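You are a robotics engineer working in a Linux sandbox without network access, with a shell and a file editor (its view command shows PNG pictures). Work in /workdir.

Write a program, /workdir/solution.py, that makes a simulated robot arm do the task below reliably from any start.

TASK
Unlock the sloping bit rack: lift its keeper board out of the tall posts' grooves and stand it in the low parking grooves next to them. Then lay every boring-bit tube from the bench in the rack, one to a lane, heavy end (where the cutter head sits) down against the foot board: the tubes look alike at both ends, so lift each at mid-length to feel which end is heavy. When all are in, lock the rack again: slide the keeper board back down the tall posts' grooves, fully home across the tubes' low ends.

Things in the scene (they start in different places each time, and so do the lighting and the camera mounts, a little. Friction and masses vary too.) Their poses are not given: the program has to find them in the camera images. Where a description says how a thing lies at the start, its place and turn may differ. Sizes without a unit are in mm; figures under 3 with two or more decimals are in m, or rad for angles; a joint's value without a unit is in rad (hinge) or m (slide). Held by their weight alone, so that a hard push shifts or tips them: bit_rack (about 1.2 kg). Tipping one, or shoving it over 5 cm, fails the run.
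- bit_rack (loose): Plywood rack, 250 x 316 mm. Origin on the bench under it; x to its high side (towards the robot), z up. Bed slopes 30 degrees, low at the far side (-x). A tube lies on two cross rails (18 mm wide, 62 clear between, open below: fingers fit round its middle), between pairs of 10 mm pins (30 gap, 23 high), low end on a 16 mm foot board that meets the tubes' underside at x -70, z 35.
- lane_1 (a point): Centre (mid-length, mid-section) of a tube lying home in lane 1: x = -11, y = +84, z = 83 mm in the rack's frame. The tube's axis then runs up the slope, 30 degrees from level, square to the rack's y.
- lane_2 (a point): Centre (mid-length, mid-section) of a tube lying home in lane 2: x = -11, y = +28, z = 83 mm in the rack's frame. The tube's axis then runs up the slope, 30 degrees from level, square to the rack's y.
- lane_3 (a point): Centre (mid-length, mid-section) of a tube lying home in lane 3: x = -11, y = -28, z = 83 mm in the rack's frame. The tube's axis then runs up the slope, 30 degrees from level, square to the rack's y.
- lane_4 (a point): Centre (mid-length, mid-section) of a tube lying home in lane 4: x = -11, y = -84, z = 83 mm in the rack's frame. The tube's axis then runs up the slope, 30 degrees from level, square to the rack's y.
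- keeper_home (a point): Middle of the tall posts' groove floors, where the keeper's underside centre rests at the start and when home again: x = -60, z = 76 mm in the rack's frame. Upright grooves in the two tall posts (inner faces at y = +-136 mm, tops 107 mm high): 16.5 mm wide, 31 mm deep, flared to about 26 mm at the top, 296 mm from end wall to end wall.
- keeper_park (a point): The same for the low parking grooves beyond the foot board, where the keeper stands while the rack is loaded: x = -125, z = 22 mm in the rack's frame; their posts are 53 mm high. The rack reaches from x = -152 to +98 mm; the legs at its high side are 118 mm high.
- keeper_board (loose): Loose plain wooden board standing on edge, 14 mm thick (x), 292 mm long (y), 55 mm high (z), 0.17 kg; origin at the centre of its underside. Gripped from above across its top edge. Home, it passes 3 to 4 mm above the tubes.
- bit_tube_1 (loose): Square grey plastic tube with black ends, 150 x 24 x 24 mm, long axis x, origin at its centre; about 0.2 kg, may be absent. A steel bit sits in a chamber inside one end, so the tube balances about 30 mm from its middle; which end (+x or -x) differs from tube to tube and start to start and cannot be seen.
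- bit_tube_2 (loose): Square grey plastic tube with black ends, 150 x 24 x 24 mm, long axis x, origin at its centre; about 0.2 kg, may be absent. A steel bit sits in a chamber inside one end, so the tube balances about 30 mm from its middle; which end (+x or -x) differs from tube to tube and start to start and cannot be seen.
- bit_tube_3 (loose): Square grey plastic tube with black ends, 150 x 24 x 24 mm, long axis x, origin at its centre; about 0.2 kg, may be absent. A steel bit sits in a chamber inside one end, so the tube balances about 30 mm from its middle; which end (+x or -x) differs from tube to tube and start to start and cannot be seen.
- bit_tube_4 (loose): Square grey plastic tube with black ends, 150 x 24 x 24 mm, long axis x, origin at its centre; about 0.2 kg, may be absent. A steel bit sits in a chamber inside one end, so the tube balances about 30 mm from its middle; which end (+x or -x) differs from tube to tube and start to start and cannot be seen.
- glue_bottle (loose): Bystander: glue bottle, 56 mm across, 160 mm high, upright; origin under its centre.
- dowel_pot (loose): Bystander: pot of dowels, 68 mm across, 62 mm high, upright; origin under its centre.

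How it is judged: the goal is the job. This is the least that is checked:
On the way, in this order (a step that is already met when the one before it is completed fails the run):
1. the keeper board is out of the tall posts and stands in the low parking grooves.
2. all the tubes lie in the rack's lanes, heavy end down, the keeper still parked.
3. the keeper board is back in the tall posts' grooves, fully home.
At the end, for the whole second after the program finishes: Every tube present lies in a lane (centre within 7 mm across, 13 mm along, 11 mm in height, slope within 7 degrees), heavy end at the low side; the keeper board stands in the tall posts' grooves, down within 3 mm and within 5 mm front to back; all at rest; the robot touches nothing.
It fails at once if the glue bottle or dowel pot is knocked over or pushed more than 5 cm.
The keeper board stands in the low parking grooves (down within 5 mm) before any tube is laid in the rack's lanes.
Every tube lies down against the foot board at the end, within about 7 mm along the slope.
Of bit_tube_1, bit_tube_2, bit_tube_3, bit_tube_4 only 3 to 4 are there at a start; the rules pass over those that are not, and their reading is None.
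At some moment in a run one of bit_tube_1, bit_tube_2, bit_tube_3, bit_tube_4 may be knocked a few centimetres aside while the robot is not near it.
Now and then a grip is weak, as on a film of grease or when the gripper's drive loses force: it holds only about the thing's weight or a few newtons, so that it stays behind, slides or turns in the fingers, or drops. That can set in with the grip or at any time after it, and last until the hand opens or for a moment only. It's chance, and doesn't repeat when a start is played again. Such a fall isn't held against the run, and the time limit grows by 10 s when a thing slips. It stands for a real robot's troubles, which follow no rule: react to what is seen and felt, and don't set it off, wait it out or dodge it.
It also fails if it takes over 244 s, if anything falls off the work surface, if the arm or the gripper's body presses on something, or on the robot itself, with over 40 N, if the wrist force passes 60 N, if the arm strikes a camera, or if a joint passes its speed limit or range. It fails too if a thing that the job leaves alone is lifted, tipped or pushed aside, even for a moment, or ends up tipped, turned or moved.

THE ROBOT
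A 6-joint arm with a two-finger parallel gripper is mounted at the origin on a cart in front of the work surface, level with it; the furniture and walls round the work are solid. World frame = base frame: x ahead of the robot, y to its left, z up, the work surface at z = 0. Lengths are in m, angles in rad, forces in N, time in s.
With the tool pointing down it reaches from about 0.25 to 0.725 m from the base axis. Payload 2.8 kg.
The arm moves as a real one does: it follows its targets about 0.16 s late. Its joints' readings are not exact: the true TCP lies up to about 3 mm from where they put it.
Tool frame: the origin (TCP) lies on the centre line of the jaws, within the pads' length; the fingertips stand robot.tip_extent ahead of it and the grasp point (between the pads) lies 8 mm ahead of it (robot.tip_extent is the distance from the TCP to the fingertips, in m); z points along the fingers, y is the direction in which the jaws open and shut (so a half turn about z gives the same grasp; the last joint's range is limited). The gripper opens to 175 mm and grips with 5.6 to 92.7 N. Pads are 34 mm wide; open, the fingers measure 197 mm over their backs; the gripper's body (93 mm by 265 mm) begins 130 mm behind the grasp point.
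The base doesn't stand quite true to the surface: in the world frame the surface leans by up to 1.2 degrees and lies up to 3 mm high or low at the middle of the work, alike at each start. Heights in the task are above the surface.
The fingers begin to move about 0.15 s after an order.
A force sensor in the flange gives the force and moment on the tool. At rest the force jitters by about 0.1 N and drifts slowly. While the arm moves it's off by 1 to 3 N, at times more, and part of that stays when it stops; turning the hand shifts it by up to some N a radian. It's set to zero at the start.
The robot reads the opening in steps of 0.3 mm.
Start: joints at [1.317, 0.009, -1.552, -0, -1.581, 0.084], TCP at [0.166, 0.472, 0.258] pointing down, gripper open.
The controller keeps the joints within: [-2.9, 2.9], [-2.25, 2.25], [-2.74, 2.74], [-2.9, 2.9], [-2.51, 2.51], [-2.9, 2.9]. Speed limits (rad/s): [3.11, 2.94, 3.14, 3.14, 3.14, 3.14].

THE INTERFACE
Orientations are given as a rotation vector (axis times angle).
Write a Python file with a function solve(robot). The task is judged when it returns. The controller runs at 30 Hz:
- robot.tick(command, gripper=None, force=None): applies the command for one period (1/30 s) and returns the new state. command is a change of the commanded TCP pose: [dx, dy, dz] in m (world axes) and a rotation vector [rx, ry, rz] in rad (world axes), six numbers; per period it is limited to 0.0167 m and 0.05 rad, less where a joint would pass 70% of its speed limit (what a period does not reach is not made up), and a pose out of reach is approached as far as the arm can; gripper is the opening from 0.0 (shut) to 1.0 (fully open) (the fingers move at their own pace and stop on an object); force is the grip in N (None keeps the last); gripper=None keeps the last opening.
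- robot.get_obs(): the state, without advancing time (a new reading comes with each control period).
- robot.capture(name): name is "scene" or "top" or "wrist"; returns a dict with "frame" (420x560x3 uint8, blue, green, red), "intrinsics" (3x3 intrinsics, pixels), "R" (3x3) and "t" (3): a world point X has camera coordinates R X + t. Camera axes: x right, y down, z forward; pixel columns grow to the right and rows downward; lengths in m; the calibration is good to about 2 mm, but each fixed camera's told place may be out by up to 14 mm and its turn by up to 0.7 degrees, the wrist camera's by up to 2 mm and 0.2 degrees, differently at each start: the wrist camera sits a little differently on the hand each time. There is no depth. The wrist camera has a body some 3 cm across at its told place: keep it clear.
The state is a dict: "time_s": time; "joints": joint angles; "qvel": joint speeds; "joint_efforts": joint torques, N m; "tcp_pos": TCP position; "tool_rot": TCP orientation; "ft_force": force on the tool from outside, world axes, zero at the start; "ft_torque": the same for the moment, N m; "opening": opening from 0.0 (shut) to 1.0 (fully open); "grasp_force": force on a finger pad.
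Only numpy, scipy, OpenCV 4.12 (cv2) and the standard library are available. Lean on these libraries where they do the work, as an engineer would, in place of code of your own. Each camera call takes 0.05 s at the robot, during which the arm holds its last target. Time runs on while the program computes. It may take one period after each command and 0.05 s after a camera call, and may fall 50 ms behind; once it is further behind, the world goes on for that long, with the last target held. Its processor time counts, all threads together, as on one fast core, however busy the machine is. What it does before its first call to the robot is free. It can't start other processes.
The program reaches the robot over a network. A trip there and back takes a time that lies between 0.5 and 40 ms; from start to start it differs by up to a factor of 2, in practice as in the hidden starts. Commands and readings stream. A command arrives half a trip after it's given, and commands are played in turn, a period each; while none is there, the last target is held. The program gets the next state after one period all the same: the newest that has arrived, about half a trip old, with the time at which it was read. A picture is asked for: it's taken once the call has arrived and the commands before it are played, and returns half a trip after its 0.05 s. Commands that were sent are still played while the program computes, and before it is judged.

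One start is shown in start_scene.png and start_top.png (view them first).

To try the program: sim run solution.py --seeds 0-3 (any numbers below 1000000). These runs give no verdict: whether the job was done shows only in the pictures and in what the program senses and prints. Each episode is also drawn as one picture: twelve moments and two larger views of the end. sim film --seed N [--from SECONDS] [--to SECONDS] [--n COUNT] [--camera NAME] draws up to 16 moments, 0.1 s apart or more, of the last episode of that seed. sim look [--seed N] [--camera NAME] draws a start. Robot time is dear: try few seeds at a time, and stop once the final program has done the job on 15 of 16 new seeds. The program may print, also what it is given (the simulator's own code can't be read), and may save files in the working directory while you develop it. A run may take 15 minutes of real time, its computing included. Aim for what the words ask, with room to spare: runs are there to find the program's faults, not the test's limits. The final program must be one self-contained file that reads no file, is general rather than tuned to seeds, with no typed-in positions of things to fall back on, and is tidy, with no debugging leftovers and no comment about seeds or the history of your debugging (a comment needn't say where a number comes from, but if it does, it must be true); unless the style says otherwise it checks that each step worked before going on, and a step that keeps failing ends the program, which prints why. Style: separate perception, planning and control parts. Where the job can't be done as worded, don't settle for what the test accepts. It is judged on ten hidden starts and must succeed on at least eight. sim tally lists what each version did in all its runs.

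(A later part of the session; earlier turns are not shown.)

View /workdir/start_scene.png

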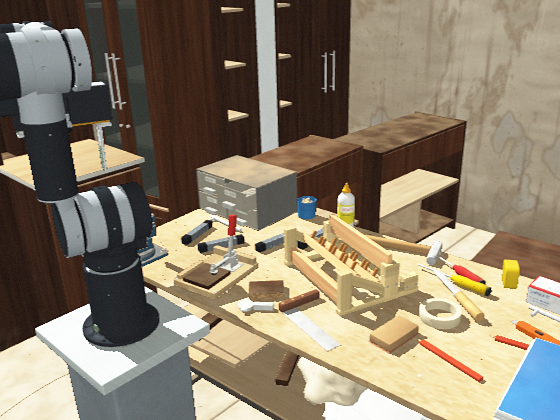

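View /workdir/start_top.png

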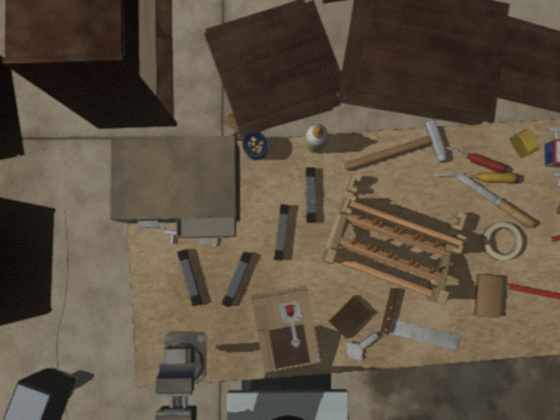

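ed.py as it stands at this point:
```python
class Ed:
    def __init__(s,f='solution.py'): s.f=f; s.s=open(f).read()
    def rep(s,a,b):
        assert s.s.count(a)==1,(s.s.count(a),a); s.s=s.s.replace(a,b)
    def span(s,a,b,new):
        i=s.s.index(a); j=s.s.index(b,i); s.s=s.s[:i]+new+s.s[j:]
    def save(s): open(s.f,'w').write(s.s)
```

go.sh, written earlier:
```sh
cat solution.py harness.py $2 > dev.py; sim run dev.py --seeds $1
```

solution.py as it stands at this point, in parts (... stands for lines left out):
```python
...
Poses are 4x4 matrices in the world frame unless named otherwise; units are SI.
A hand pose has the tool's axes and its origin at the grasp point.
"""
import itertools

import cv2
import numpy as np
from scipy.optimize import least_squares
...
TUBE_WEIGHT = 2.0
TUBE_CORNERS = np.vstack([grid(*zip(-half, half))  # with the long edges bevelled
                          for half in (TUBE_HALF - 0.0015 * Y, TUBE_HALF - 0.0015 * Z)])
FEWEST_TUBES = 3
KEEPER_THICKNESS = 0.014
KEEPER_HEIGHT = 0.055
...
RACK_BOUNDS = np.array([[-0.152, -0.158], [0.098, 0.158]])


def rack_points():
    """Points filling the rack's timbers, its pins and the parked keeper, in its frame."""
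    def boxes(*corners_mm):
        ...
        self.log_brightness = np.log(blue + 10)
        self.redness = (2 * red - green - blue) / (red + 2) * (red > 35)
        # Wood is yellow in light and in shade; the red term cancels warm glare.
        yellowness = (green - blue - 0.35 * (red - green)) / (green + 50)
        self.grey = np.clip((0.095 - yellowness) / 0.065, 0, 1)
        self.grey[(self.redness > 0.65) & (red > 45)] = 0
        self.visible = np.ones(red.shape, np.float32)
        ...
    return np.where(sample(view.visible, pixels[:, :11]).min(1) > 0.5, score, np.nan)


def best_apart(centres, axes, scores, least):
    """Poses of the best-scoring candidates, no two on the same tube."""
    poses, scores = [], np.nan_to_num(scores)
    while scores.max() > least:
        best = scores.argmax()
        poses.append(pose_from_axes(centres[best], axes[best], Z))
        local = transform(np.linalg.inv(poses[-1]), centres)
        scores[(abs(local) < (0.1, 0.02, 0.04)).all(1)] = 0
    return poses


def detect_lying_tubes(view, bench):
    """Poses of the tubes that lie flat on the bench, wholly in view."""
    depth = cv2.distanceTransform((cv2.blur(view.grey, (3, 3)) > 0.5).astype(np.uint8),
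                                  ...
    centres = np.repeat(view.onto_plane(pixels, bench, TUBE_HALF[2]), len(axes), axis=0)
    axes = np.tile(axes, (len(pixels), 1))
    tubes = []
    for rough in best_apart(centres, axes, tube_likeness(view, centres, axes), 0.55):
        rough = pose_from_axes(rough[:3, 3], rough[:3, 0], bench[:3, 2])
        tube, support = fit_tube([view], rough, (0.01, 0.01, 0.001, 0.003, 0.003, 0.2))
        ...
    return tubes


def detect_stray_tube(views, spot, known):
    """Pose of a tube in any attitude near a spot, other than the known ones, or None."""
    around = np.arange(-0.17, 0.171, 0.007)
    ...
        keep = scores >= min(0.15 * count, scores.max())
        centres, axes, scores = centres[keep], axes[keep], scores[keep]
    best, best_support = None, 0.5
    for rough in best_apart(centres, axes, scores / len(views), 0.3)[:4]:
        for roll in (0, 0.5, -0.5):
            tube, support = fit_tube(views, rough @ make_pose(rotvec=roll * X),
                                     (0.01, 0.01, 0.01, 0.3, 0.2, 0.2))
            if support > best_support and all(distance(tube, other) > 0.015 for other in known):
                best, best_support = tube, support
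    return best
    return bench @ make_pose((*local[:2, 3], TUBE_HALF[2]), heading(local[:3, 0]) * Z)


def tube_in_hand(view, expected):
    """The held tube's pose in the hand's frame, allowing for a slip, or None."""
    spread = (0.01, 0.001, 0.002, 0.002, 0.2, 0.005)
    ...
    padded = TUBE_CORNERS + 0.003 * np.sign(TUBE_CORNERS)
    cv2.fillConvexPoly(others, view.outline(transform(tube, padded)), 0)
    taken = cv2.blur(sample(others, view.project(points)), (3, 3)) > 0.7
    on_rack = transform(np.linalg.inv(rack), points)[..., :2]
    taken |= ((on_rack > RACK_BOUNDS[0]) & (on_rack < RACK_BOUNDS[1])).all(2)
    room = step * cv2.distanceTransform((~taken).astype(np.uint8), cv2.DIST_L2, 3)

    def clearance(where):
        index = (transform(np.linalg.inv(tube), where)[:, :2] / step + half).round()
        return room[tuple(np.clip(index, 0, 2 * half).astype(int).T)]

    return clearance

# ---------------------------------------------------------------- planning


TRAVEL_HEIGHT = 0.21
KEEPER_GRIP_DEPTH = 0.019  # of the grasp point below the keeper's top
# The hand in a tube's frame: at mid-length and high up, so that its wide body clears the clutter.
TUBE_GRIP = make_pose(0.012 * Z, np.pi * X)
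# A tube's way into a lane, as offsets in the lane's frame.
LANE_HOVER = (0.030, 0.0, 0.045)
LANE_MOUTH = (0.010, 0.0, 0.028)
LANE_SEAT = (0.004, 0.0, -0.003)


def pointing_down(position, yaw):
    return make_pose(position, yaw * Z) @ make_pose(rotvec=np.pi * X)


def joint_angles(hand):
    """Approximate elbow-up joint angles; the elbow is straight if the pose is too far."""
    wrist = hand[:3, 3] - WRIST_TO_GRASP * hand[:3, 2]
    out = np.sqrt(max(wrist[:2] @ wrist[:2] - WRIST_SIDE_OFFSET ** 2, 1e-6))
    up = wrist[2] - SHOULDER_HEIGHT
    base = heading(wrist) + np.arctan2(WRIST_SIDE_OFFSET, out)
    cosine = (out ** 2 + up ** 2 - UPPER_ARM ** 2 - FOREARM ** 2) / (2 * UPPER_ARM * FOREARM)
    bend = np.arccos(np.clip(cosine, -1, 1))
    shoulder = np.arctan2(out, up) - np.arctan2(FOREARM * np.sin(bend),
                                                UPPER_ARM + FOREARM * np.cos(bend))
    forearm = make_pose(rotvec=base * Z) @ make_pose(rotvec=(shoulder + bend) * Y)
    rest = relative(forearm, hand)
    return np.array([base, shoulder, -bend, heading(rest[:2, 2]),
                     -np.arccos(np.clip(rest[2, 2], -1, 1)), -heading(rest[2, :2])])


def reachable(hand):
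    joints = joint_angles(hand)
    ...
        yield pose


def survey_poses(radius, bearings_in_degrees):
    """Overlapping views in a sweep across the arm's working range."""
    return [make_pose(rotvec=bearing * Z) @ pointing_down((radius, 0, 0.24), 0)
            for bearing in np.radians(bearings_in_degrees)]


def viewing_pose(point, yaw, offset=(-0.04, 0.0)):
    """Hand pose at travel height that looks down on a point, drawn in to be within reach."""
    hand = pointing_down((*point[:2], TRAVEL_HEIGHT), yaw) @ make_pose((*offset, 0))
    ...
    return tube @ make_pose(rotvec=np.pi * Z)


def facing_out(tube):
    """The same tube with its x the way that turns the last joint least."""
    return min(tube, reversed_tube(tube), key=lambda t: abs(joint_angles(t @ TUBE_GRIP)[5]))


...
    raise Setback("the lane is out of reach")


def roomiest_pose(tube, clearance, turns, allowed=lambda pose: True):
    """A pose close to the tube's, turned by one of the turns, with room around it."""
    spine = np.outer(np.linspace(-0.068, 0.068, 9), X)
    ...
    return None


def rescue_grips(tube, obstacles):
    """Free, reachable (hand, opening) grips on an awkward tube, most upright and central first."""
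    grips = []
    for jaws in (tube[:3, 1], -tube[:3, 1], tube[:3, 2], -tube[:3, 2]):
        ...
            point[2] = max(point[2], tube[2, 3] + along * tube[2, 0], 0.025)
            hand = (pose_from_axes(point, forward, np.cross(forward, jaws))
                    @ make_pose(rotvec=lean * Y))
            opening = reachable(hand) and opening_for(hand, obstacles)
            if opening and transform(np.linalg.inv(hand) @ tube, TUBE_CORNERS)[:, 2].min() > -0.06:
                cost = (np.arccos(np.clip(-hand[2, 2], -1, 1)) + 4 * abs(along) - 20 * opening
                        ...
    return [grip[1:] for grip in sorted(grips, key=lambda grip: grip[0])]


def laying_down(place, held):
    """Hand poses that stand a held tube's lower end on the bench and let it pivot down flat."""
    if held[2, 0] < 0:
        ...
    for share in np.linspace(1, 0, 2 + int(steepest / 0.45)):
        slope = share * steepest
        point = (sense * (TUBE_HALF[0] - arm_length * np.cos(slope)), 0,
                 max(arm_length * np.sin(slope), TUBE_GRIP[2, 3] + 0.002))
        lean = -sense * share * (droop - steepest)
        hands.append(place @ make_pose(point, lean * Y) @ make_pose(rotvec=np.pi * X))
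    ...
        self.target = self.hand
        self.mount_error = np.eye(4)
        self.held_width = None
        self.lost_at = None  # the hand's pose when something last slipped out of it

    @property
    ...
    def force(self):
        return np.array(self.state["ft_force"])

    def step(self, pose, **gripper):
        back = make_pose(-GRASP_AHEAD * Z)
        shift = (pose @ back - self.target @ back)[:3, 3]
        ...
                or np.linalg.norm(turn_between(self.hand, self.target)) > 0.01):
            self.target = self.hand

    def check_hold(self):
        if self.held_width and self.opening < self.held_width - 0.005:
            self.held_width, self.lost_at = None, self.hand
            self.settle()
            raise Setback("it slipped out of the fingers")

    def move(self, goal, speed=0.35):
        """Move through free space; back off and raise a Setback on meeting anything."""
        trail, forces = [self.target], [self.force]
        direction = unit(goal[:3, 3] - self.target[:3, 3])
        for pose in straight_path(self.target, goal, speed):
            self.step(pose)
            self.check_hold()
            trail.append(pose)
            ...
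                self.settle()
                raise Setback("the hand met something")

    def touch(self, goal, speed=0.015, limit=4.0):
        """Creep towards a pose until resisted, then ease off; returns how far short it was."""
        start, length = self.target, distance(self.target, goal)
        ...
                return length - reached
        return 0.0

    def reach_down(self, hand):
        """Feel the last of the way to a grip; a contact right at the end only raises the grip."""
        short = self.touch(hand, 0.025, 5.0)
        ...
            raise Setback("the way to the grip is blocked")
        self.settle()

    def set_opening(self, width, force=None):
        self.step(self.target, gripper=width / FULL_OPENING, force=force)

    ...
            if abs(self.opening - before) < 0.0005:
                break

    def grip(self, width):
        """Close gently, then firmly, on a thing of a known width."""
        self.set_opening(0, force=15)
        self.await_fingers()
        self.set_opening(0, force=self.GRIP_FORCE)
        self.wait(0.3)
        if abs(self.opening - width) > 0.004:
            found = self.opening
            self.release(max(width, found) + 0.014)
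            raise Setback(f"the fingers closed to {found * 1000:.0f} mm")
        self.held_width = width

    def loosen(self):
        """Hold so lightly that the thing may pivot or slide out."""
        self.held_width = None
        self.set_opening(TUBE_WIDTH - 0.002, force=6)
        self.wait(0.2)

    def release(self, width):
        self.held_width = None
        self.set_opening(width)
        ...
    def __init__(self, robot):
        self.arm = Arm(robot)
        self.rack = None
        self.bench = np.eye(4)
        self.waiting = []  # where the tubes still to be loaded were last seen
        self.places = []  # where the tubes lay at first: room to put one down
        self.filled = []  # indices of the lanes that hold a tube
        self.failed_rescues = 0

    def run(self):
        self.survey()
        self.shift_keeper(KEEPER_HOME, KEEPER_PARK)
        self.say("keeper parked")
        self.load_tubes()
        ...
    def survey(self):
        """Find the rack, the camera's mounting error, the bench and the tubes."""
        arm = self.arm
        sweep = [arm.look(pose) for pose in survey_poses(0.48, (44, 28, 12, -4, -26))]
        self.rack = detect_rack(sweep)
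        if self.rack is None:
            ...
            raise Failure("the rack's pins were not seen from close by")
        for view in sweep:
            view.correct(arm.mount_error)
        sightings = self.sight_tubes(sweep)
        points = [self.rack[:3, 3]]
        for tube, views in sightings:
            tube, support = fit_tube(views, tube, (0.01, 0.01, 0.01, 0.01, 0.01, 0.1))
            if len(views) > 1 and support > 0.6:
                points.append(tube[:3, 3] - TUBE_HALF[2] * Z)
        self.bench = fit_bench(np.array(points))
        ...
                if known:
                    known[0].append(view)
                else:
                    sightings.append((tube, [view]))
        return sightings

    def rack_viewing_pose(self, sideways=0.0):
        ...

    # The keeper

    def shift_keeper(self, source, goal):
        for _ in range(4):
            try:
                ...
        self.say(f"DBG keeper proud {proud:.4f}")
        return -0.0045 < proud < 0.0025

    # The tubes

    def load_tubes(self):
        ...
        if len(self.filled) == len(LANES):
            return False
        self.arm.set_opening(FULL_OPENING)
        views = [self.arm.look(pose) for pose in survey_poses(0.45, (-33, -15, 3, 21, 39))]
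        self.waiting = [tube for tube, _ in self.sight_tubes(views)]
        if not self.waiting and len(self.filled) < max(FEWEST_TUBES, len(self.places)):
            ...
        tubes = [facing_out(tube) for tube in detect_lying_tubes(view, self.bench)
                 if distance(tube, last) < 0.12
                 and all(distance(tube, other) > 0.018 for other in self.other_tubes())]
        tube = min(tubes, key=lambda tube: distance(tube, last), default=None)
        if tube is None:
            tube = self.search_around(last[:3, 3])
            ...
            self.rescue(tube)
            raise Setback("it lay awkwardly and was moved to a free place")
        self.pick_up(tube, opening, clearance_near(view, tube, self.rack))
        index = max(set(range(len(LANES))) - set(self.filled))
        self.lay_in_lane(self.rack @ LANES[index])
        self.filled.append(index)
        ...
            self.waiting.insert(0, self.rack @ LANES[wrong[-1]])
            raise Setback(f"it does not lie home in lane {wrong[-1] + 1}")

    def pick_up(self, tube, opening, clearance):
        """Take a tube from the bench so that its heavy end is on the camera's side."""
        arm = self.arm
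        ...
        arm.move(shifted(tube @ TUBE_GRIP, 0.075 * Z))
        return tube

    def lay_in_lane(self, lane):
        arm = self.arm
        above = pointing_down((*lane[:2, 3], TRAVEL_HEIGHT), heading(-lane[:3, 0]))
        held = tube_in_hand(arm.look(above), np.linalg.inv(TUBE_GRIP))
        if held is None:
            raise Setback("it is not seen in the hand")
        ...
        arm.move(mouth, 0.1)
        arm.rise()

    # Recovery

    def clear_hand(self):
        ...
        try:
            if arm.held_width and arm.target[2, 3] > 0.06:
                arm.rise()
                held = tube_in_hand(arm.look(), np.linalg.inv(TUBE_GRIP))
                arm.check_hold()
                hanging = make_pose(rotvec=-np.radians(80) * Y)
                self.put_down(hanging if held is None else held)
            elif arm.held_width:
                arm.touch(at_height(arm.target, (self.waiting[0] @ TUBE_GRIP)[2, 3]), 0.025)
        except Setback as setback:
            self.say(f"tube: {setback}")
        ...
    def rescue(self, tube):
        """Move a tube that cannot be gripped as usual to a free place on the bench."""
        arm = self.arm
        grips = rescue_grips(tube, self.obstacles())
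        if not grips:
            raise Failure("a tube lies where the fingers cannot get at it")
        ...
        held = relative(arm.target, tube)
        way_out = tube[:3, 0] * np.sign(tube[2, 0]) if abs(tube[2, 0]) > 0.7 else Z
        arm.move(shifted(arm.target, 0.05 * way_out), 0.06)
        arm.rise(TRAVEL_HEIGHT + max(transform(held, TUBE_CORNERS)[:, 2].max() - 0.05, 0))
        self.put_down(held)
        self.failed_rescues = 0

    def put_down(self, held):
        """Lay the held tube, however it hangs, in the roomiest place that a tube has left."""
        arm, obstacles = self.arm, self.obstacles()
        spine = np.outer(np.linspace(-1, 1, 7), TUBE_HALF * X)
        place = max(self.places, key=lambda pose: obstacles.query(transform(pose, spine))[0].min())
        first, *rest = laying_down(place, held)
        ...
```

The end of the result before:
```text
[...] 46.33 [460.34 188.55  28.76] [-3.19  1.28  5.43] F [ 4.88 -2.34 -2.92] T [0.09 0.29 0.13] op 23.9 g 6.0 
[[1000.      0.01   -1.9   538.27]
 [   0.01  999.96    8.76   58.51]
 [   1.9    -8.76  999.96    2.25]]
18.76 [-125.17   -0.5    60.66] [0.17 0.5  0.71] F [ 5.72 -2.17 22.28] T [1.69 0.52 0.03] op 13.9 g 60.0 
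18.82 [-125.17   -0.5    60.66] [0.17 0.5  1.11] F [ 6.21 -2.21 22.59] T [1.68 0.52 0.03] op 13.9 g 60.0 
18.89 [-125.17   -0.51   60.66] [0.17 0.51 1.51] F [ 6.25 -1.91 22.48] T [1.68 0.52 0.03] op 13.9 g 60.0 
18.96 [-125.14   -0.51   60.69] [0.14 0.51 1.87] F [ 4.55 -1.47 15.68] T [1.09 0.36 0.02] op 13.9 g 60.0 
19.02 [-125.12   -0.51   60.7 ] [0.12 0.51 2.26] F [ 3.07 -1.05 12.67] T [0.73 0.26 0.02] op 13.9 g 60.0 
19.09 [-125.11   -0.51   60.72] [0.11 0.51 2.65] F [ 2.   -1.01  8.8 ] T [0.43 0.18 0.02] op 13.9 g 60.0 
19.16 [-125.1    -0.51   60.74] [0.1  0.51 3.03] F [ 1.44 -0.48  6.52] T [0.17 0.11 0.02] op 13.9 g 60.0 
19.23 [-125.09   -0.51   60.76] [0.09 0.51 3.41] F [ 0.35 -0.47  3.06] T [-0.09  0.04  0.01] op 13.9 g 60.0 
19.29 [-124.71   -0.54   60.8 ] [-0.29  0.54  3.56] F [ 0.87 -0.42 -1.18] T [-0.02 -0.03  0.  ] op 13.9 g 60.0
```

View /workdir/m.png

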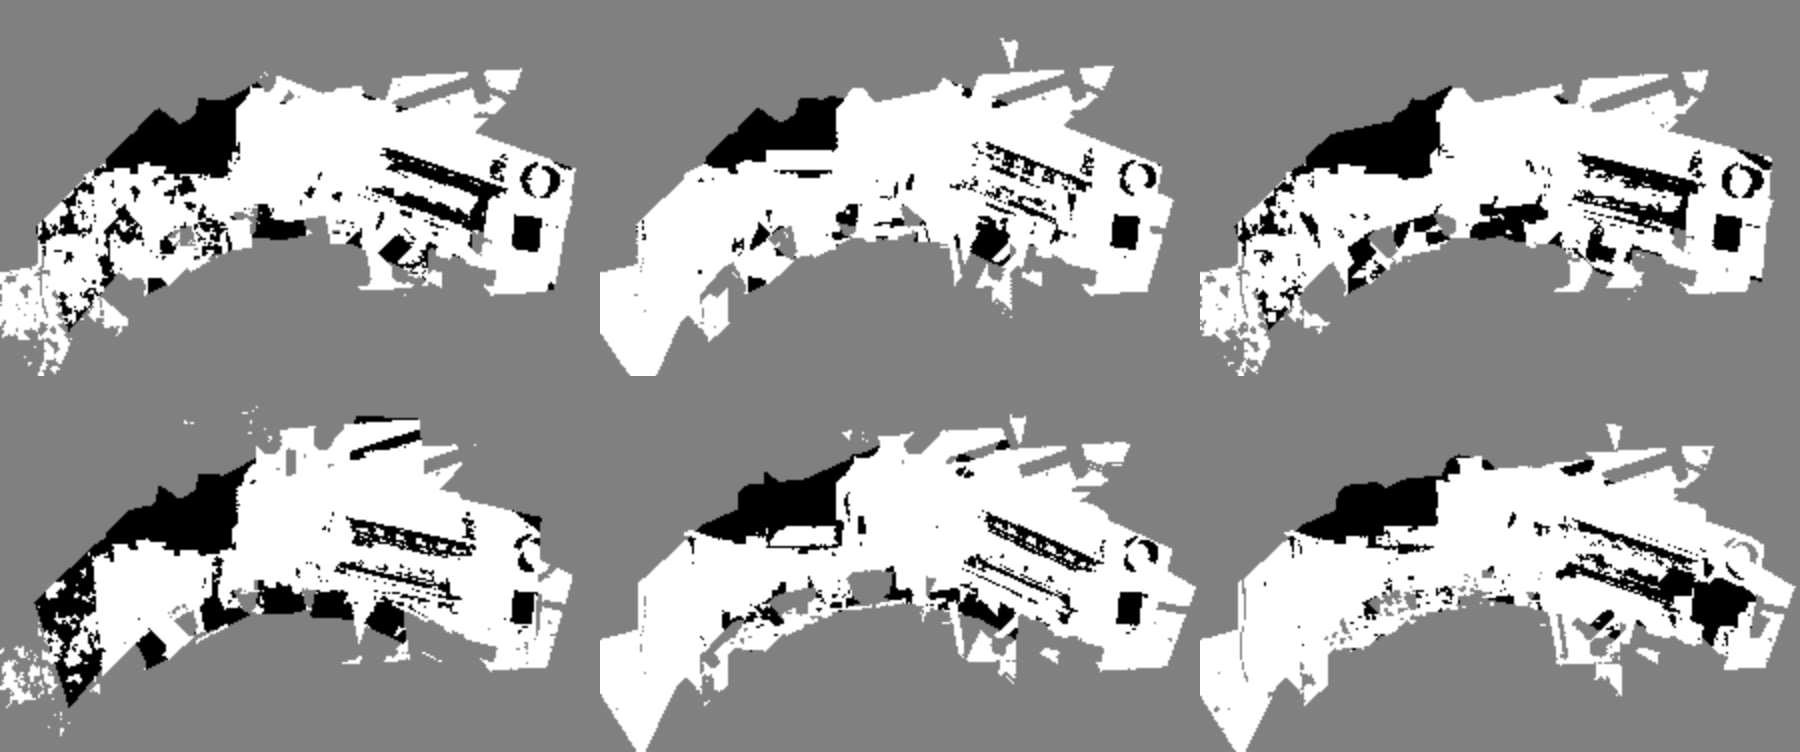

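```bash
cd /workdir; cat > off3.py <<'E'
import pickle
from solution import *
I=[]
for tag in '519_273 536_244 515_270 541_212 533_266 525_256'.split():
    L,P,rack,bench=pickle.load(open(f'd/{tag}.pk','rb'))
    xs=np.arange(.3,.848,.004);ys=np.arange(-.56,.56,.004)[:280];pts=grid(xs,ys,[.15]).reshape(len(xs),-1,3)
    seen=0;free=0
    for k,p in enumerate(P[:9]):
        v=View(*p[:3],P[-1][3]);b,g,r=cv2.split(cv2.GaussianBlur(p[0]['frame'][:v.ROWS].astype(np.float32),(0,0),1.5))
        y=(g-b-.35*(r-g))/(g+50);br=np.percentile(g[v.grey<.5],85);ref=np.median(y[g>.95*br])
        m=((y>.72*ref)).astype(np.float32);m=cv2.erode(m,np.ones((3,3)))
        if k==2: a=(y/ref*200).clip(0,255).astype(np.uint8);c=(m*255).astype(np.uint8)
        u=v.project(pts);s=sample(v.visible,u)>.5;seen=seen+s;free=free+(s&(sample(m,u)>.5))
    im=np.where(free>0,255,np.where(seen>1,0,128)).astype(np.uint8)[::-1,::-1];I.append(np.hstack([a,c,cv2.resize(im,(560,274))]))
cv2.imwrite('m.png',np.vstack(I))
E
python3 off3.py
```

View /workdir/m.png

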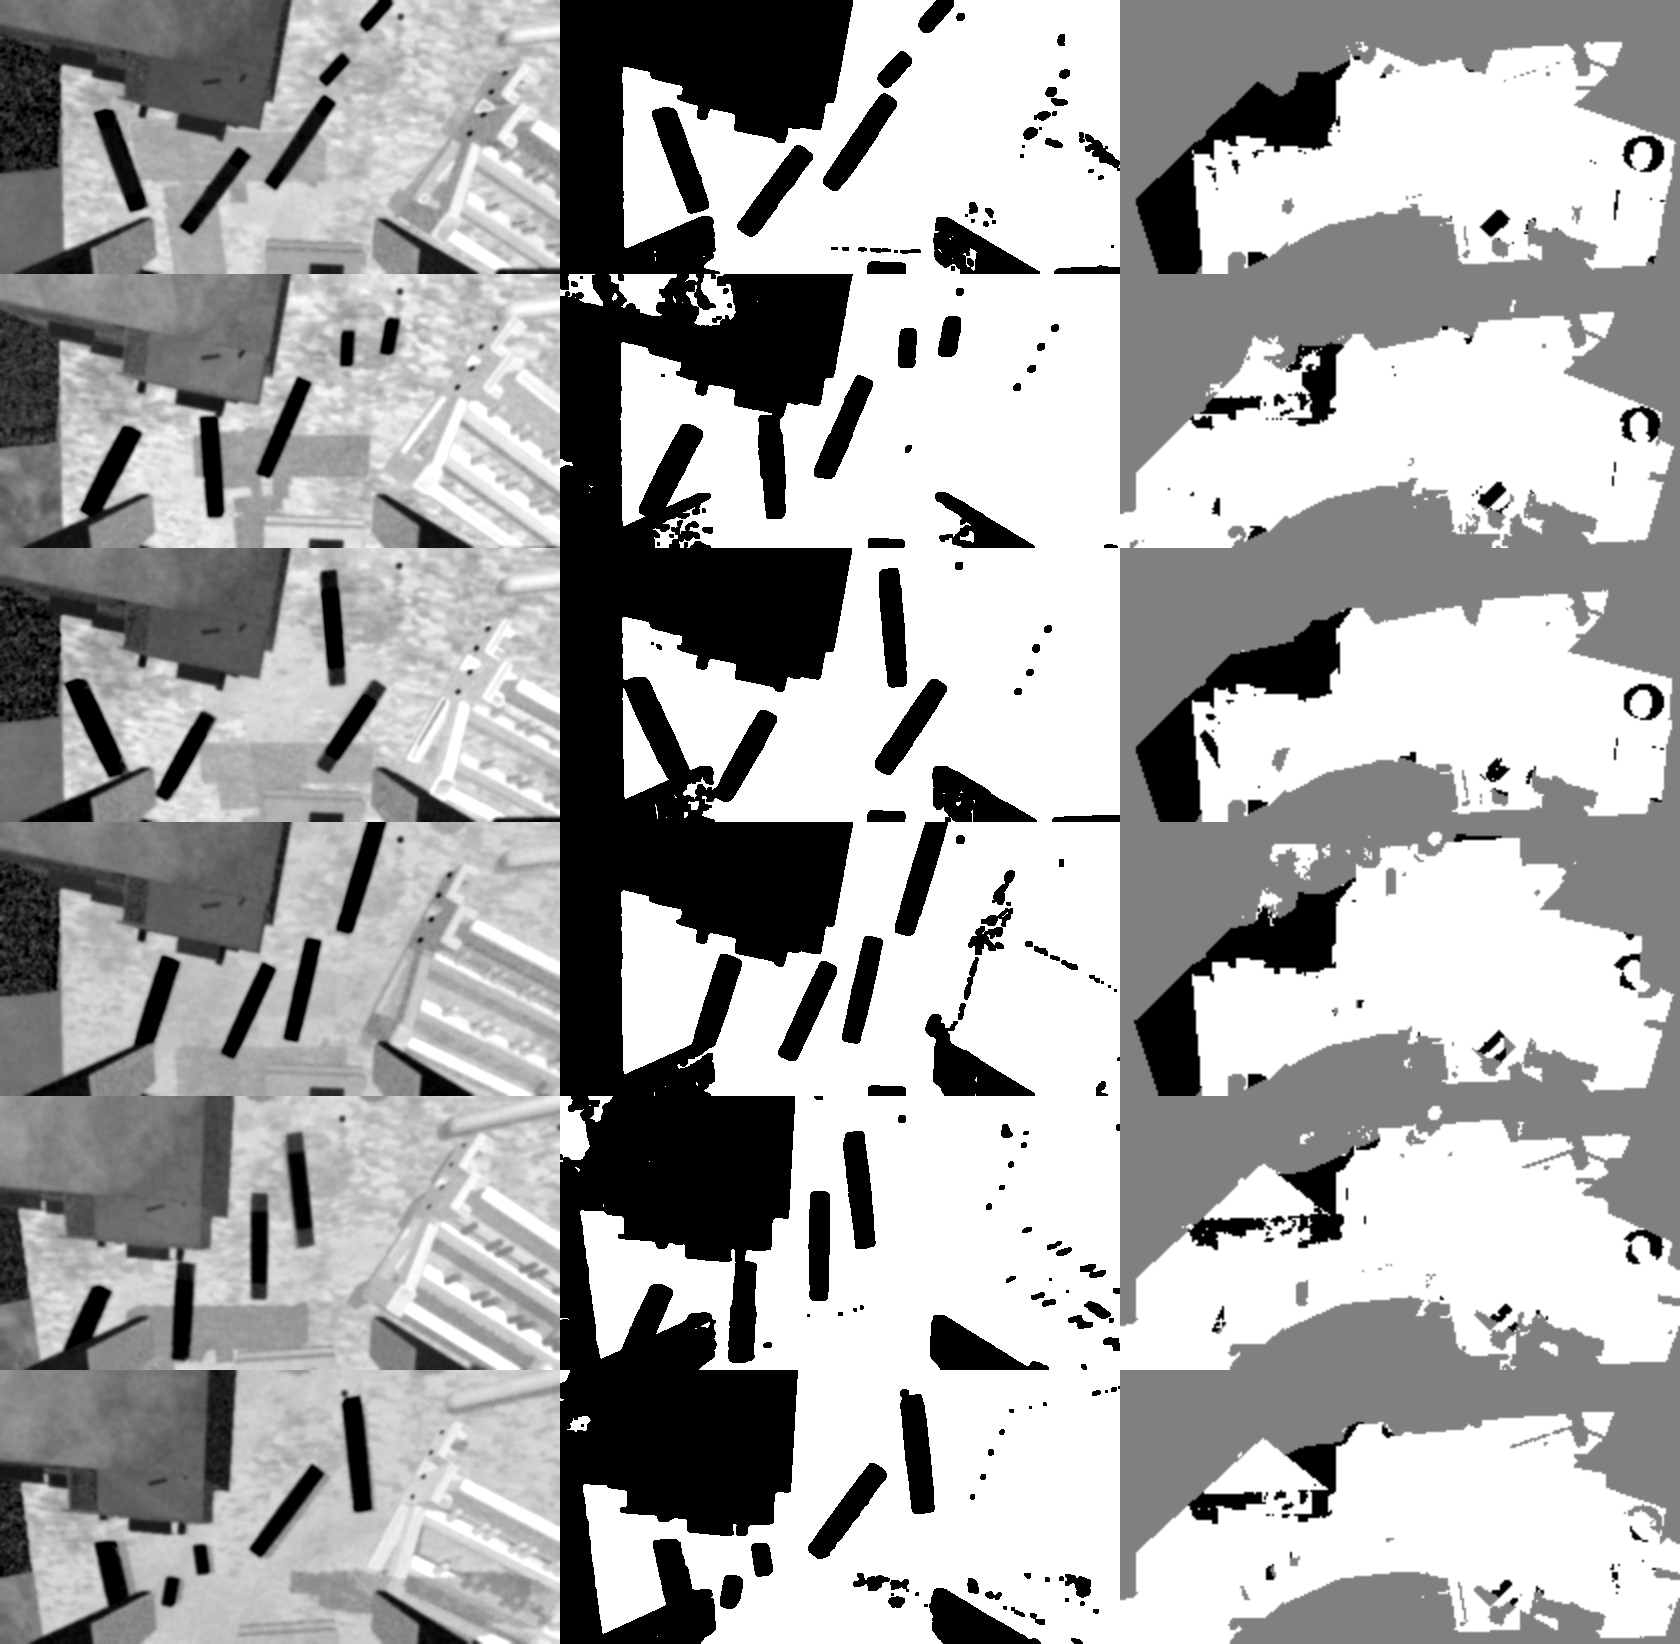

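```bash
cd /workdir; python3 - <<'E'
from ed import Ed
e=Ed()
# perception
e.rep('''        yellowness = (green''','''        self.yellowness = (green''')
e.rep('(0.095 - yellowness)','(0.095 - self.yellowness)')
e.span('    for rough in best_apart(centres, axes, tube_likeness','def detect_stray','''    for rough, likeness in best_apart(centres, axes, tube_likeness(view, centres, axes), 0.27)[:8]:
        tube, support = fit_tube([view], resting_on(bench, rough),
                                 (0.01, 0.01, 0.001, 0.003, 0.003, 0.2))
        if (support > (0.7 if likeness > 0.55 else 0.9)
                and all(axis_gap(tube, other) > 0.016 for other in tubes)):
            tubes.append(tube)
    return tubes


''')
e.span('def best_apart','def detect_lying','''def best_apart(centres, axes, scores, least):
    """Poses and scores of the best candidates, no two on the same tube."""
    chosen, scores = [], np.nan_to_num(scores)
    while scores.max() > least:
        best = scores.argmax()
        pose = pose_from_axes(centres[best], axes[best], Z)
        chosen.append((pose, scores[best]))
        scores[(abs(transform(np.linalg.inv(pose), centres)) < (0.1, 0.02, 0.03)).all(1)] = 0
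    return chosen


''')
e.rep('for rough in best_apart(centres, axes, scores','for rough, _ in best_apart(centres, axes, scores')
e.rep('None, 0.5\n','None, 0.6\n')
e.rep('distance(tube, other) > 0.015 for other in known','axis_gap(tube, other) > 0.016 for other in known')
e.rep('''FEWEST_TUBES =''','''TUBE_AXIS = np.outer(np.linspace(-0.068, 0.068, 15), X)
FEWEST_TUBES =''')
e.rep('''def rack_points():''','''def axis_gap(tube, other):
    return cKDTree(transform(tube, TUBE_AXIS)).query(transform(other, TUBE_AXIS))[0].min()


def over_rack(rack, points):
    local = transform(np.linalg.inv(rack), points)[..., :2]
    return ((local > RACK_BOUNDS[0]) & (local < RACK_BOUNDS[1])).all(-1)


def rack_points():''')
e.rep('*pins])\n\n#','*pins])\n\n\n#')
e.span('    on_rack = transform','    room = step','    taken |= over_rack(rack, points)\n')
e.rep('''    return clearance

''','''    return clearance


class ClutterMap:
    """Where tall things stand: cells high above the bench that no view sees wood through."""

    LEVEL = 0.15
    ASSUMED_TOP = 0.175
    STEP = 0.004
    CORNER = np.array([0.1, -0.7])
    SHAPE = (200, 350)

    def __init__(self, views):
        cells = self.CORNER + self.STEP * grid(*map(np.arange, self.SHAPE))
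        points = np.c_[cells, np.full(len(cells), self.LEVEL)].reshape(*self.SHAPE, 3)
        typical = np.median([np.percentile(view.yellowness, 70) for view in views])
        seen, through = np.zeros(self.SHAPE), np.zeros(self.SHAPE, bool)
        for view in views:
            pixels = view.project(points)
            visible = sample(view.visible, pixels) > 0.5
            yellowness = cv2.erode(cv2.blur(view.yellowness, (5, 5)), np.ones((3, 3)))
            seen += visible
            through |= visible & (sample(yellowness, pixels) > 0.72 * typical)
        tall = ((seen >= 3) & ~through).astype(np.uint8)
        tall = cv2.morphologyEx(tall, cv2.MORPH_OPEN, np.ones((3, 3)))
        self.signed_distance = self.STEP * (cv2.distanceTransform(1 - tall, cv2.DIST_L2, 3)
                                            - cv2.distanceTransform(tall, cv2.DIST_L2, 3))

    def gap(self, points):
        """How far each point is beside or above the clutter; negative within it."""
        index = ((points[:, :2] - self.CORNER) / self.STEP).round().astype(int)
        beside = self.signed_distance[tuple(np.clip(index, 0, np.array(self.SHAPE) - 1).T)]
        return np.maximum(beside, points[:, 2] - self.ASSUMED_TOP)

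''')
# planning
e.span("# The hand in a tube's frame","# A tube's way",'''DEEP, SHALLOW = 0.006, 0.012  # rise of the grasp point above a tube's axis
''')
e.rep('''def facing_out(''','''def grip_on(tube, rise=SHALLOW, roll=0.0):
    """Hand pose at a tube's mid-length, camera towards its +x end, rolled about its axis."""
    return tube @ make_pose(rotvec=roll * X) @ make_pose(rise * Z, np.pi * X)


def facing_out(''')
e.rep('joint_angles(t @ TUBE_GRIP)','joint_angles(grip_on(t))')
e.span('def roomiest_pose','def rescue_grips','''def roomiest_pose(tube, clearance, clutter, turns=(0,), allowed=lambda pose: True):
    """A pose close to the tube's, turned by one of the turns, with room around it."""
    options = []
    for turn, shift in itertools.product(turns, grid(*[np.linspace(-0.02, 0.02, 5)] * 2, [0.0])):
        pose = tube @ make_pose(shift, turn * Z)
        axis = transform(pose, TUBE_AXIS)
        room = np.minimum(np.minimum(clearance(axis), clutter.gap(axis)), 0.04)
        score = room.min() + room[len(room) // 2] - 0.25 * np.linalg.norm(shift) - 0.03 * abs(turn)
        options.append((score, pose))
    for _, pose in sorted(options, key=lambda option: -option[0]):
        if allowed(pose):
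            return pose
    raise Setback("there is no place to turn it to")


def finger_points(opening):
    finger = box_points((-FINGER_HALF_WIDTH, opening / 2, -0.12),
                        (FINGER_HALF_WIDTH, opening / 2 + FINGER_THICKNESS, TIP_AHEAD), 0.012)
    return np.vstack([finger, finger * (1, -1, 1)])


def body_points(opening):
    """Points on the underside of the gripper's body, in the hand's frame."""
    carriage = grid((-0.027, 0, 0.027), opening / 2 + np.linspace(0, 0.045, 5), [-FINGER_LENGTH])
    housing = grid(np.linspace(-0.032, 0.032, 5), np.linspace(-0.133, 0.133, 19), [-0.146])
    bracket = grid((-0.063, -0.045), (-0.015, 0.015), [-FINGER_LENGTH])
    return np.vstack([carriage, carriage * (1, -1, 1), housing, bracket])


def fitting_openings(hand, obstacles):
    """The openings round a tube, widest first, with which the hand fits among obstacle points."""
    def fits(opening):
        points = transform(hand, np.vstack([finger_points(opening), body_points(opening)]))
        return obstacles.query(points, distance_upper_bound=0.01)[0].min() > 0.004

    return [opening for opening in TUBE_WIDTH + np.array([0.018, 0.012, 0.007]) if fits(opening)]


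def bench_grip(tube, obstacles, clutter, blocked):
    """The grip on a lying tube that best clears the clutter, unlike the blocked ones, or None."""
    best, best_score = None, -np.inf
    for rise, roll in itertools.product((DEEP, SHALLOW), np.radians([0, -6, 6, -12, 12, -18, 18])):
        hand = grip_on(tube, rise, roll)
        if not reachable(hand) or any(
                distance(hand, other) < 0.015 and np.linalg.norm(turn_between(hand, other)) < 0.15
                for other in blocked):
            continue
        for opening in fitting_openings(hand, obstacles):
            points = transform(hand, np.vstack([finger_points(opening), body_points(opening)]))
            score = (min(clutter.gap(points).min(), 0.012)
                     - 0.025 * abs(roll) - 0.2 * rise + 0.15 * opening)
            if score > best_score and points[:, 2].min() > tube[2, 3] - TUBE_HALF[2] + 0.004:
                best, best_score = Grip(hand, opening), score
    return best


''')
e.rep('import itertools\n','import itertools\nfrom collections import namedtuple\n')
e.rep('\n\ndef pointing_down','\nGrip = namedtuple("Grip", "hand opening")\n\n\ndef pointing_down')
e.span('            opening = reachable(hand) and','def laying_down','''            openings = reachable(hand) and fitting_openings(hand, obstacles)
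            if openings and transform(relative(hand, tube), TUBE_CORNERS)[:, 2].min() > -0.06:
                cost = (np.arccos(np.clip(-hand[2, 2], -1, 1)) + 4 * abs(along)
                        - 20 * openings[0] + 0.03 * abs(joint_angles(hand)[5])
                        - 20 * min(clutter.gap(transform(hand, body_points(openings[0]))).min(), 0))
                grips.append((cost, Grip(hand, openings[0])))
    return [grip for _, grip in sorted(grips, key=lambda option: option[0])]


''')
e.rep('def rescue_grips(tube, obstacles)','def rescue_grips(tube, obstacles, clutter)')
e.rep('reachable (hand, opening) grips','reachable grips')
e.rep('TUBE_GRIP[2, 3] + 0.002','SHALLOW + 0.004')
# control
e.span('    def check_hold(','    def move(','''    def check_hold(self):
        if self.held_width is None:
            return
        if self.opening < self.held_width - 0.005:
            self.held_width, self.lost_at = None, self.hand
            raise Setback("it slipped out of the fingers")
        self.weak_ticks = self.weak_ticks + 1 if self.grip_is_weak else 0
        if self.stop_if_weak and self.weak_ticks >= 3:
            self.stop_if_weak = False
            raise Setback("the grip has gone weak")

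''')
e.rep('''    def step(self''','''    @property
    def grip_is_weak(self):
        return self.state["grasp_force"] < 0.5 * self.GRIP_FORCE

    def step(self''')
e.rep('''        self.lost_at = None  #''','''        self.weak_ticks = 0
        self.stop_if_weak = False  # cleared where going on is the quickest way to a support
        self.lost_at = None  #''')
e.span('    def reach_down(','    def set_opening','''    def reach_down(self, hand, slack):
        """Feel the way to a grip; returns whether the hand came within the slack of it."""
        back = unit((self.target - hand)[:3, 3])
        short = self.touch(hand, 0.024, 5.0)
        if short:
            print("DBG CONTACT", short)
            self.move(shifted(hand, (short + 0.002) * back))
        self.settle()
        return short <= slack

''')
e.span('    def grip(self','    def loosen','''    def grip(self, width):
        """Close gently, then firmly, on a thing of a known width; grip anew if it feels weak."""
        opening = self.opening
        for _ in range(3):
            self.set_opening(0, force=15)
            self.await_fingers()
            self.set_opening(0, force=self.GRIP_FORCE)
            self.wait(0.3)
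            found = self.opening
            if abs(found - width) < 0.004 and not self.grip_is_weak:
                self.held_width, self.stop_if_weak, self.lost_at = width, True, None
                return
            print("DBG regrip", self.state["time_s"], found, self.state["grasp_force"])
            self.release(opening)
            if abs(found - width) > 0.012:
                break
        raise Setback(f"no firm grip, with the fingers {found * 1000:.0f} mm apart")

''')
e.rep('def touch(self, goal, speed=0.015,','def touch(self, goal, speed,')
# job
e.rep('''        self.failed_rescues = 0

    def run(self):
        self.survey()
''','''        self.blocked = []  # hand poses that could not be reached for something in the way
        self.held = None  # the pose in the hand of the tube last gripped
        self.failed_rescues = 0
        self.seated_level = 0.0  # what feel_keeper reads for a keeper that is fully down

    def run(self):
        self.survey()
        self.gauge_keeper()
''')
e.rep('''        self.bench = np.eye(4)
''','''        self.bench = np.eye(4)
        self.clutter = None
''')
e.span('def survey_poses','def viewing_pose','''def survey_poses(bearings_in_degrees):
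    """Overlapping views that zigzag across the arm's working range."""
    return [make_pose(rotvec=bearing * Z) @ pointing_down((radius, 0, 0.25), 0)
            for bearing, radius in zip(np.radians(bearings_in_degrees),
                                       itertools.cycle((0.5, 0.4)))]


''')
e.rep('survey_poses(0.48, (44, 28, 12, -4, -26))','survey_poses((44, 35, 26, 17, 10, 3, -4, -13, -26))')
e.rep('survey_poses(0.45, (-33, -15, 3, 21, 39))','survey_poses((-4, 8, 17, 36))')
e.rep('''        sightings = self.sight_tubes(sweep)
''','''        self.clutter = ClutterMap(sweep + close)
        sightings = [sighting for sighting in self.sight_tubes(sweep) if len(sighting[1]) > 1]
''')
e.rep('if len(views) > 1 and support > 0.6:','if support > 0.7:')
e.rep('''                else:
                    sightings.append''','''                elif not over_rack(self.rack, tube[:3, 3]):
                    sightings.append''')
e.span('    def shift_keeper(','    # The tubes','''    def gauge_keeper(self):
        self.seated_level = self.feel_keeper(KEEPER_HOME, 0.008)
        if self.seated_level is None:
            raise Failure("the keeper was not felt in the tall posts")

    def shift_keeper(self, source, goal):
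        """Move the keeper to the goal's grooves and feel that it stands fully down in them."""
        stands = source
        for _ in range(5):
            try:
                doubt = self.carry_keeper(stands, goal)
            except Setback as setback:
                self.say(f"keeper: {setback}")
                self.arm.release(KEEPER_THICKNESS + 0.014)
                doubt = GROOVE_DEPTH
            for groove in (goal, source):
                level = self.feel_keeper(groove, doubt + 0.007)
                if level is not None:
                    break
                doubt = GROOVE_DEPTH
            else:
                raise Failure("the keeper has fallen and stands in neither pair of grooves")
            proud = level - self.seated_level
            if groove is goal and abs(proud) < 0.0022:
                return
            stands = groove + proud * Z
        raise Failure("the keeper could not be seated")

    def above_grooves(self, groove):
        """Hand pose that holds the keeper clear of the tall posts, over a groove."""
        return keeper_hand(self.rack, np.r_[groove[:2], KEEPER_HOME[2] + GROOVE_DEPTH + 0.02])

    def hover_over(self, groove):
        """Bring the empty hand over a groove, passing above the keeper wherever it stands."""
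        clear = shifted(self.above_grooves(groove), 0.02 * Z)
        if np.linalg.norm((self.arm.target - clear)[:2, 3]) > 0.01:
            self.arm.rise(clear[2, 3])
            self.arm.move(clear)

    def carry_keeper(self, source, goal):
        """Returns by how much the keeper stopped short of the grooves' floors."""
        arm = self.arm
        arm.release(KEEPER_THICKNESS + 0.016)
        self.hover_over(source)
        arm.move(keeper_hand(self.rack, source, -TIP_AHEAD - 0.005), 0.1)
        if not arm.reach_down(keeper_hand(self.rack, source), 0.002):
            raise Setback("the way to the grip is blocked")
        arm.grip(KEEPER_THICKNESS)
        try:
            arm.move(self.above_grooves(source), 0.1)
        except Setback:
            if arm.held_width:
                self.lower_keeper(source)
            raise
        arm.stop_if_weak = False
        arm.move(self.above_grooves(goal))
        return self.lower_keeper(goal)

    def lower_keeper(self, groove):
        """Slide the keeper down, shifting it lengthwise if it lands on an end wall; let go."""
        arm, up, along = self.arm, self.rack[:3, 2], self.rack[:3, 1]
        for nudge in (0, 0.002, -0.002, 0.004, -0.004, 0.007, -0.007):
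            seat = shifted(keeper_hand(self.rack, groove), nudge * along)
            height = min((arm.target - seat)[:3, 3] @ up, GROOVE_DEPTH + 0.012)
            arm.move(shifted(seat, height * up), 0.1)
            short = arm.touch(shifted(seat, -0.003 * up), 0.024, 6.0) - 0.003
            self.say(f"DBG keeper short {short:.4f}")
            if short < GROOVE_DEPTH - 0.005:
                arm.release(KEEPER_THICKNESS + 0.014)
                return max(short, 0)
            arm.move(shifted(arm.target, 0.008 * up), 0.1)
        raise Setback("it does not enter the grooves")

    def feel_keeper(self, groove, start_height):
        """Height of the keeper's top over its seated one, by shut fingertips; None if absent."""
        arm, up = self.arm, self.rack[:3, 2]
        top = keeper_hand(self.rack, groove, -TIP_AHEAD)
        self.hover_over(groove)
        arm.move(shifted(top, start_height * up), 0.1)
        arm.release(0.0)
        short = arm.touch(shifted(top, -0.005 * up), 0.015)
        arm.move(shifted(arm.target, 0.008 * up))
        self.say(f"DBG keeper level {short - 0.005:.4f}")
        return short - 0.005 if short else None

''')
e.span('        tube = min(tubes, key=lambda tube: distance(tube, last), default=None)','        index = max(','''        lying = min(tubes, key=lambda tube: distance(tube, last), default=None)
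        tube = self.search_around(last[:3, 3]) if lying is None else resting_on(self.bench, lying)
        if tube is None:
            self.waiting.pop(0)
            raise Setback("it is not where it was last seen")
        self.waiting[0] = tube
        if distance(tube, last) > 0.01:
            self.say(f"the tube lies {distance(tube, last) * 1000:.0f} mm from where it was")
        if lying is None and distance(tube, last) > 0.03 and lies_flat(self.bench, tube):
            return
        if lying is None or not bench_grip(tube, self.obstacles(), self.clutter, self.blocked):
            self.rescue(tube)
            raise Setback("it lay awkwardly and was moved to a free place")
        self.pick_up(tube, clearance_near(view, tube, self.rack))
''')
e.rep('''def tube_in_hand(''','''def lies_flat(bench, tube):
    return transform(relative(bench, tube), TUBE_AXIS)[:, 2].max() < TUBE_HALF[2] + 0.006


def tube_in_hand(''')
e.span('    def pick_up(','    def lay_in_lane','''    def pick_up(self, tube, clearance):
        """Take a tube from the bench so that its heavy end is on the camera's side."""
        arm = self.arm
        if self.lift_and_weigh(tube) < 0:
            tube = self.change_ends(tube, clearance)
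            if self.lift_and_weigh(tube) < 0:
                raise Setback("both ends felt light")
        aside = (roomiest_pose(tube, clearance, self.clutter) - tube)[:3, 3]
        arm.move(shifted(arm.target, aside + 0.03 * Z), 0.2)
        arm.rise()

    def lift_and_weigh(self, tube):
        """Lift a tube just off the bench; returns how far towards +x it balances."""
        arm = self.arm
        grip = bench_grip(tube, self.obstacles(), self.clutter, self.blocked)
        if grip is None:
            raise Setback("there is no room for the fingers")
        self.reach_for(grip, SHALLOW + 0.002 - distance(grip.hand, tube))
        empty = arm.wait(0.35)[1]
        arm.grip(TUBE_WIDTH)
        self.held = np.linalg.inv(grip_on(np.eye(4), distance(arm.target, tube)))
        arm.move(shifted(arm.target, 0.012 * Z), 0.05)
        arm.settle()
        moment = arm.wait(0.35)[1] - empty
        arm.check_hold()
        moment -= np.cross(SENSOR_BEHIND * grip.hand[:3, 2], -TUBE_WEIGHT * Z)
        balance = moment @ tube[:3, 1] / TUBE_WEIGHT
        self.say(f"DBG balance {balance:.4f} at {tube[:3, 3]} roll {relative(tube, grip.hand)[1, 2]:.2f} rise {self.held[2, 3]:.3f} op {grip.opening:.3f}")
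        if not 0.013 < abs(balance) < 0.06:
            raise Setback("its balance could not be felt")
        return balance

    def reach_for(self, grip, slack):
        """Come down on a grip, creeping from where the fingers or the body might meet anything."""
        arm, hand = self.arm, grip.hand
        lowest = transform(hand, body_points(grip.opening))[:, 2].min()
        near = hand @ make_pose(-max(ClutterMap.ASSUMED_TOP + 0.005 - lowest, 0.028) * Z)
        arm.set_opening(grip.opening)
        arm.move(at_height(near, max(near[2, 3], arm.target[2, 3])))
        arm.move(near)
        arm.settle()
        if not arm.reach_down(hand, slack):
            self.blocked.append(hand)
            raise Setback("the way to the grip is blocked")

    def change_ends(self, tube, clearance):
        """Put the tube back, turned as far as the last joint needs to grip it the other way."""
        arm = self.arm
        turned = roomiest_pose(tube, clearance, self.clutter, np.radians(np.arange(-36, 37, 4)),
                               lambda pose: abs(joint_angles(grip_on(reversed_tube(pose)))[5]) < 2.8)
        self.waiting[0] = turned
        arm.move(turned @ relative(tube, arm.target), 0.1)
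        arm.touch(shifted(arm.target, -0.012 * Z), 0.024)
        arm.release(TUBE_WIDTH + 0.01)
        arm.move(arm.target @ make_pose(-0.03 * Z))
        arm.rise(0.095)
        return reversed_tube(turned)

''')
e.span('        held = tube_in_hand(arm.look(above)','    # Recovery','''        held = tube_in_hand(arm.look(above), self.held)
        arm.check_hold()
        if held is None:
            raise Setback("it is not seen in the hand")
        slip = relative(self.held, held)
        self.say(f"DBG held {slip[:3, 3]} {turn_between(np.eye(4), slip)}")
        if abs(slip[0, 3]) > 0.008 or abs(slip[2, 0]) > 0.17:
            raise Setback("it has shifted in the fingers")
        hover, mouth, seat = lane_approach(lane, shifted(np.linalg.inv(self.held), -slip[0, 3] * X))
        arm.move(hover)
        arm.stop_if_weak = False
        try:
            arm.move(mouth, 0.08)
            arm.settle()
            s1 = arm.touch(seat, 0.024)
            arm.move(shifted(arm.target, 0.001 * lane[:3, 2]))
            s2 = arm.touch(shifted(arm.target, -0.01 * lane[:3, 0]), 0.01, 2.5)
            self.say(f"DBG seat {s1 - .003:.4f} foot {s2 - .006:.4f}")
        except Setback as setback:
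            self.say(f"tube: {setback}, just above its lane")
        arm.lost_at = None
        arm.release(TUBE_WIDTH + 0.014)
        arm.move(mouth, 0.1)
        arm.rise()

''')
e.rep('arm.look(), np.linalg.inv(TUBE_GRIP))','arm.look(), self.held)')
e.rep('''                arm.touch(at_height(arm.target, (self.waiting[0] @ TUBE_GRIP)[2, 3]), 0.025)''','''                arm.touch(at_height(arm.target, grip_on(self.waiting[0])[2, 3]), 0.024)''')
e.span('        grips = rescue_grips(','        way_out =','''        grips = rescue_grips(tube, self.obstacles(), self.clutter)
        if not grips:
            raise Failure("a tube lies where the fingers cannot get at it")
        grip = grips[min(2 * self.failed_rescues, len(grips) - 1)]
        self.say(f"DBG rescue {relative(self.rack, tube)[:3].T} {relative(tube, grip.hand)[:3, 3]} {grip.opening}")
        self.failed_rescues += 1
        self.reach_for(grip, 0.006)
        arm.grip(TUBE_WIDTH)
        self.held = relative(arm.target, tube)
''')
e.rep('''max(transform(held, TUBE_CORNERS)[:, 2].max() - 0.05, 0))
        self.put_down(held)''','''max(transform(self.held, TUBE_CORNERS)[:, 2].max() - 0.05, 0))
        self.put_down(self.held)''')
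e.span('        spine = np.outer(np.linspace(-1','def solve','''        place = max(self.places, key=lambda pose: min(
            obstacles.query(transform(pose, TUBE_AXIS))[0].min(),
            self.clutter.gap(transform(pose, TUBE_AXIS)).min()))
        first, *rest = laying_down(place, held)
        arm.stop_if_weak = False
        arm.move(pointing_down((*first[:2, 3], arm.target[2, 3]), unwrapped_yaw(first)))
        arm.move(at_height(first, max(first[2, 3] + 0.025, 0.095)), 0.2)
        self.waiting[0] = place
        arm.touch(at_height(first, rest[-1][2, 3]), 0.024)
        arm.loosen()
        for hand in rest:
            if hand[2, 3] < arm.target[2, 3] - 0.015:
                arm.move(hand, 0.06)
        arm.release(TUBE_WIDTH + 0.014)


''')
e.save()
E
sed -i 's/    print("DBG lane".*//' solution.py; grep -n TUBE_GRIP solution.py; python3 -m pyflakes solution.py; sh go.sh 5
```

```text
464:TUBE_GRIP = make_pose(0.012 * Z, np.pi * X)
535:    return min(tube, reversed_tube(tube), key=lambda t: abs(joint_angles(t @ TUBE_GRIP)[5]))
624:                 max(arm_length * np.sin(slope), TUBE_GRIP[2, 3] + 0.002))
983:        hand = tube @ TUBE_GRIP
1011:        arm.move(at_height(tube @ TUBE_GRIP, TRAVEL_HEIGHT))
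1016:        arm.move(shifted(roomiest_pose(tube, clearance, [0]) @ TUBE_GRIP, 0.05 * Z), 0.2)
1021:        arm, hand = self.arm, tube @ TUBE_GRIP
1042:                             lambda pose: reachable(reversed_tube(pose) @ TUBE_GRIP))
1044:        arm.move(shifted(tube @ TUBE_GRIP, 0.012 * Z), 0.1)
1045:        arm.touch(tube @ TUBE_GRIP, 0.025)
1049:        arm.move(shifted(tube @ TUBE_GRIP, 0.075 * Z))
1055:        held = tube_in_hand(arm.look(above), np.linalg.inv(TUBE_GRIP))
1058:        slip = TUBE_GRIP @ held
1062:        hover, mouth, seat = lane_approach(lane, shifted(TUBE_GRIP, -slip[0, 3] * X))
1085:                held = tube_in_hand(arm.look(), np.linalg.inv(TUBE_GRIP))
1090:                arm.touch(at_height(arm.target, (self.waiting[0] @ TUBE_GRIP)[2, 3]), 0.025)
seed 5: ran (110.87 s, 1.24 s of it while the program computed)
  peaks (forces smoothed over 0.04 s; joint_speed as a share of its limit): {'wrist_N': 49.98, 'joint_speed': 0.44}
  printed:
     10.2 s: found the rack and 4 tubes
     19.5 s: DBG keeper short 0.0003
     23.3 s: DBG keeper proud 0.0013
     23.3 s: keeper parked
     32.8 s: DBG rescue [[-0.787   0.0892  0.6105]
     [-0.0663 -0.996   0.06  ]
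     [ 0.6134  0.0068  0.7897]
     [ 0.189  -0.4125  0.032 ]] [-0.      0.0001  0.0031] 0.044
     46.7 s: tube: it lay awkwardly and was moved to a free place
     54.5 s: DBG balance 0.0262 at [0.4431 0.1974 0.0104]
     58.1 s: DBG held [-0.0012 -0.0001 -0.0002] [ 0.      0.0808 -0.    ]
    DBG flatter 0.0
     63.4 s: DBG seat 0.0062 foot -0.0013
     67.3 s: tube laid in lane 4
    DBG CONTACT 0.006477300034207006
     73.1 s: tube: the way to the grip is blocked
    DBG CONTACT 0.006435024691334894
     79.2 s: tube: the way to the grip is blocked
    DBG CONTACT 0.006467703917430766
     85.2 s: tube: the way to the grip is blocked
    DBG CONTACT 0.006464611220100969
     91.3 s: tube: the way to the grip is blocked
    DBG CONTACT 0.006470722926529972
     97.3 s: tube: the way to the grip is blocked
    DBG CONTACT 0.006473903352358161
    103.4 s: tube: the way to the grip is blocked
    DBG CONTACT 0.006461329663771732
    109.5 s: tube: the way to the grip is blocked
    109.5 s: stopped: loading the tubes keeps going wrong
    log 519_273
seed 5 drawn, picture: /workdir/pics/film_12_5.png
1 run
Traceback (most recent call last):
  File "<stdin>", line 43, in <module>
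  File "/workdir/ed.py", line 4, in rep
    assert s.s.count(a)==1,(s.s.count(a),a); s.s=s.s.replace(a,b)
           ^^^^^^^^^^^^^^^
AssertionError: (0, '*pins])\n\n#')
```

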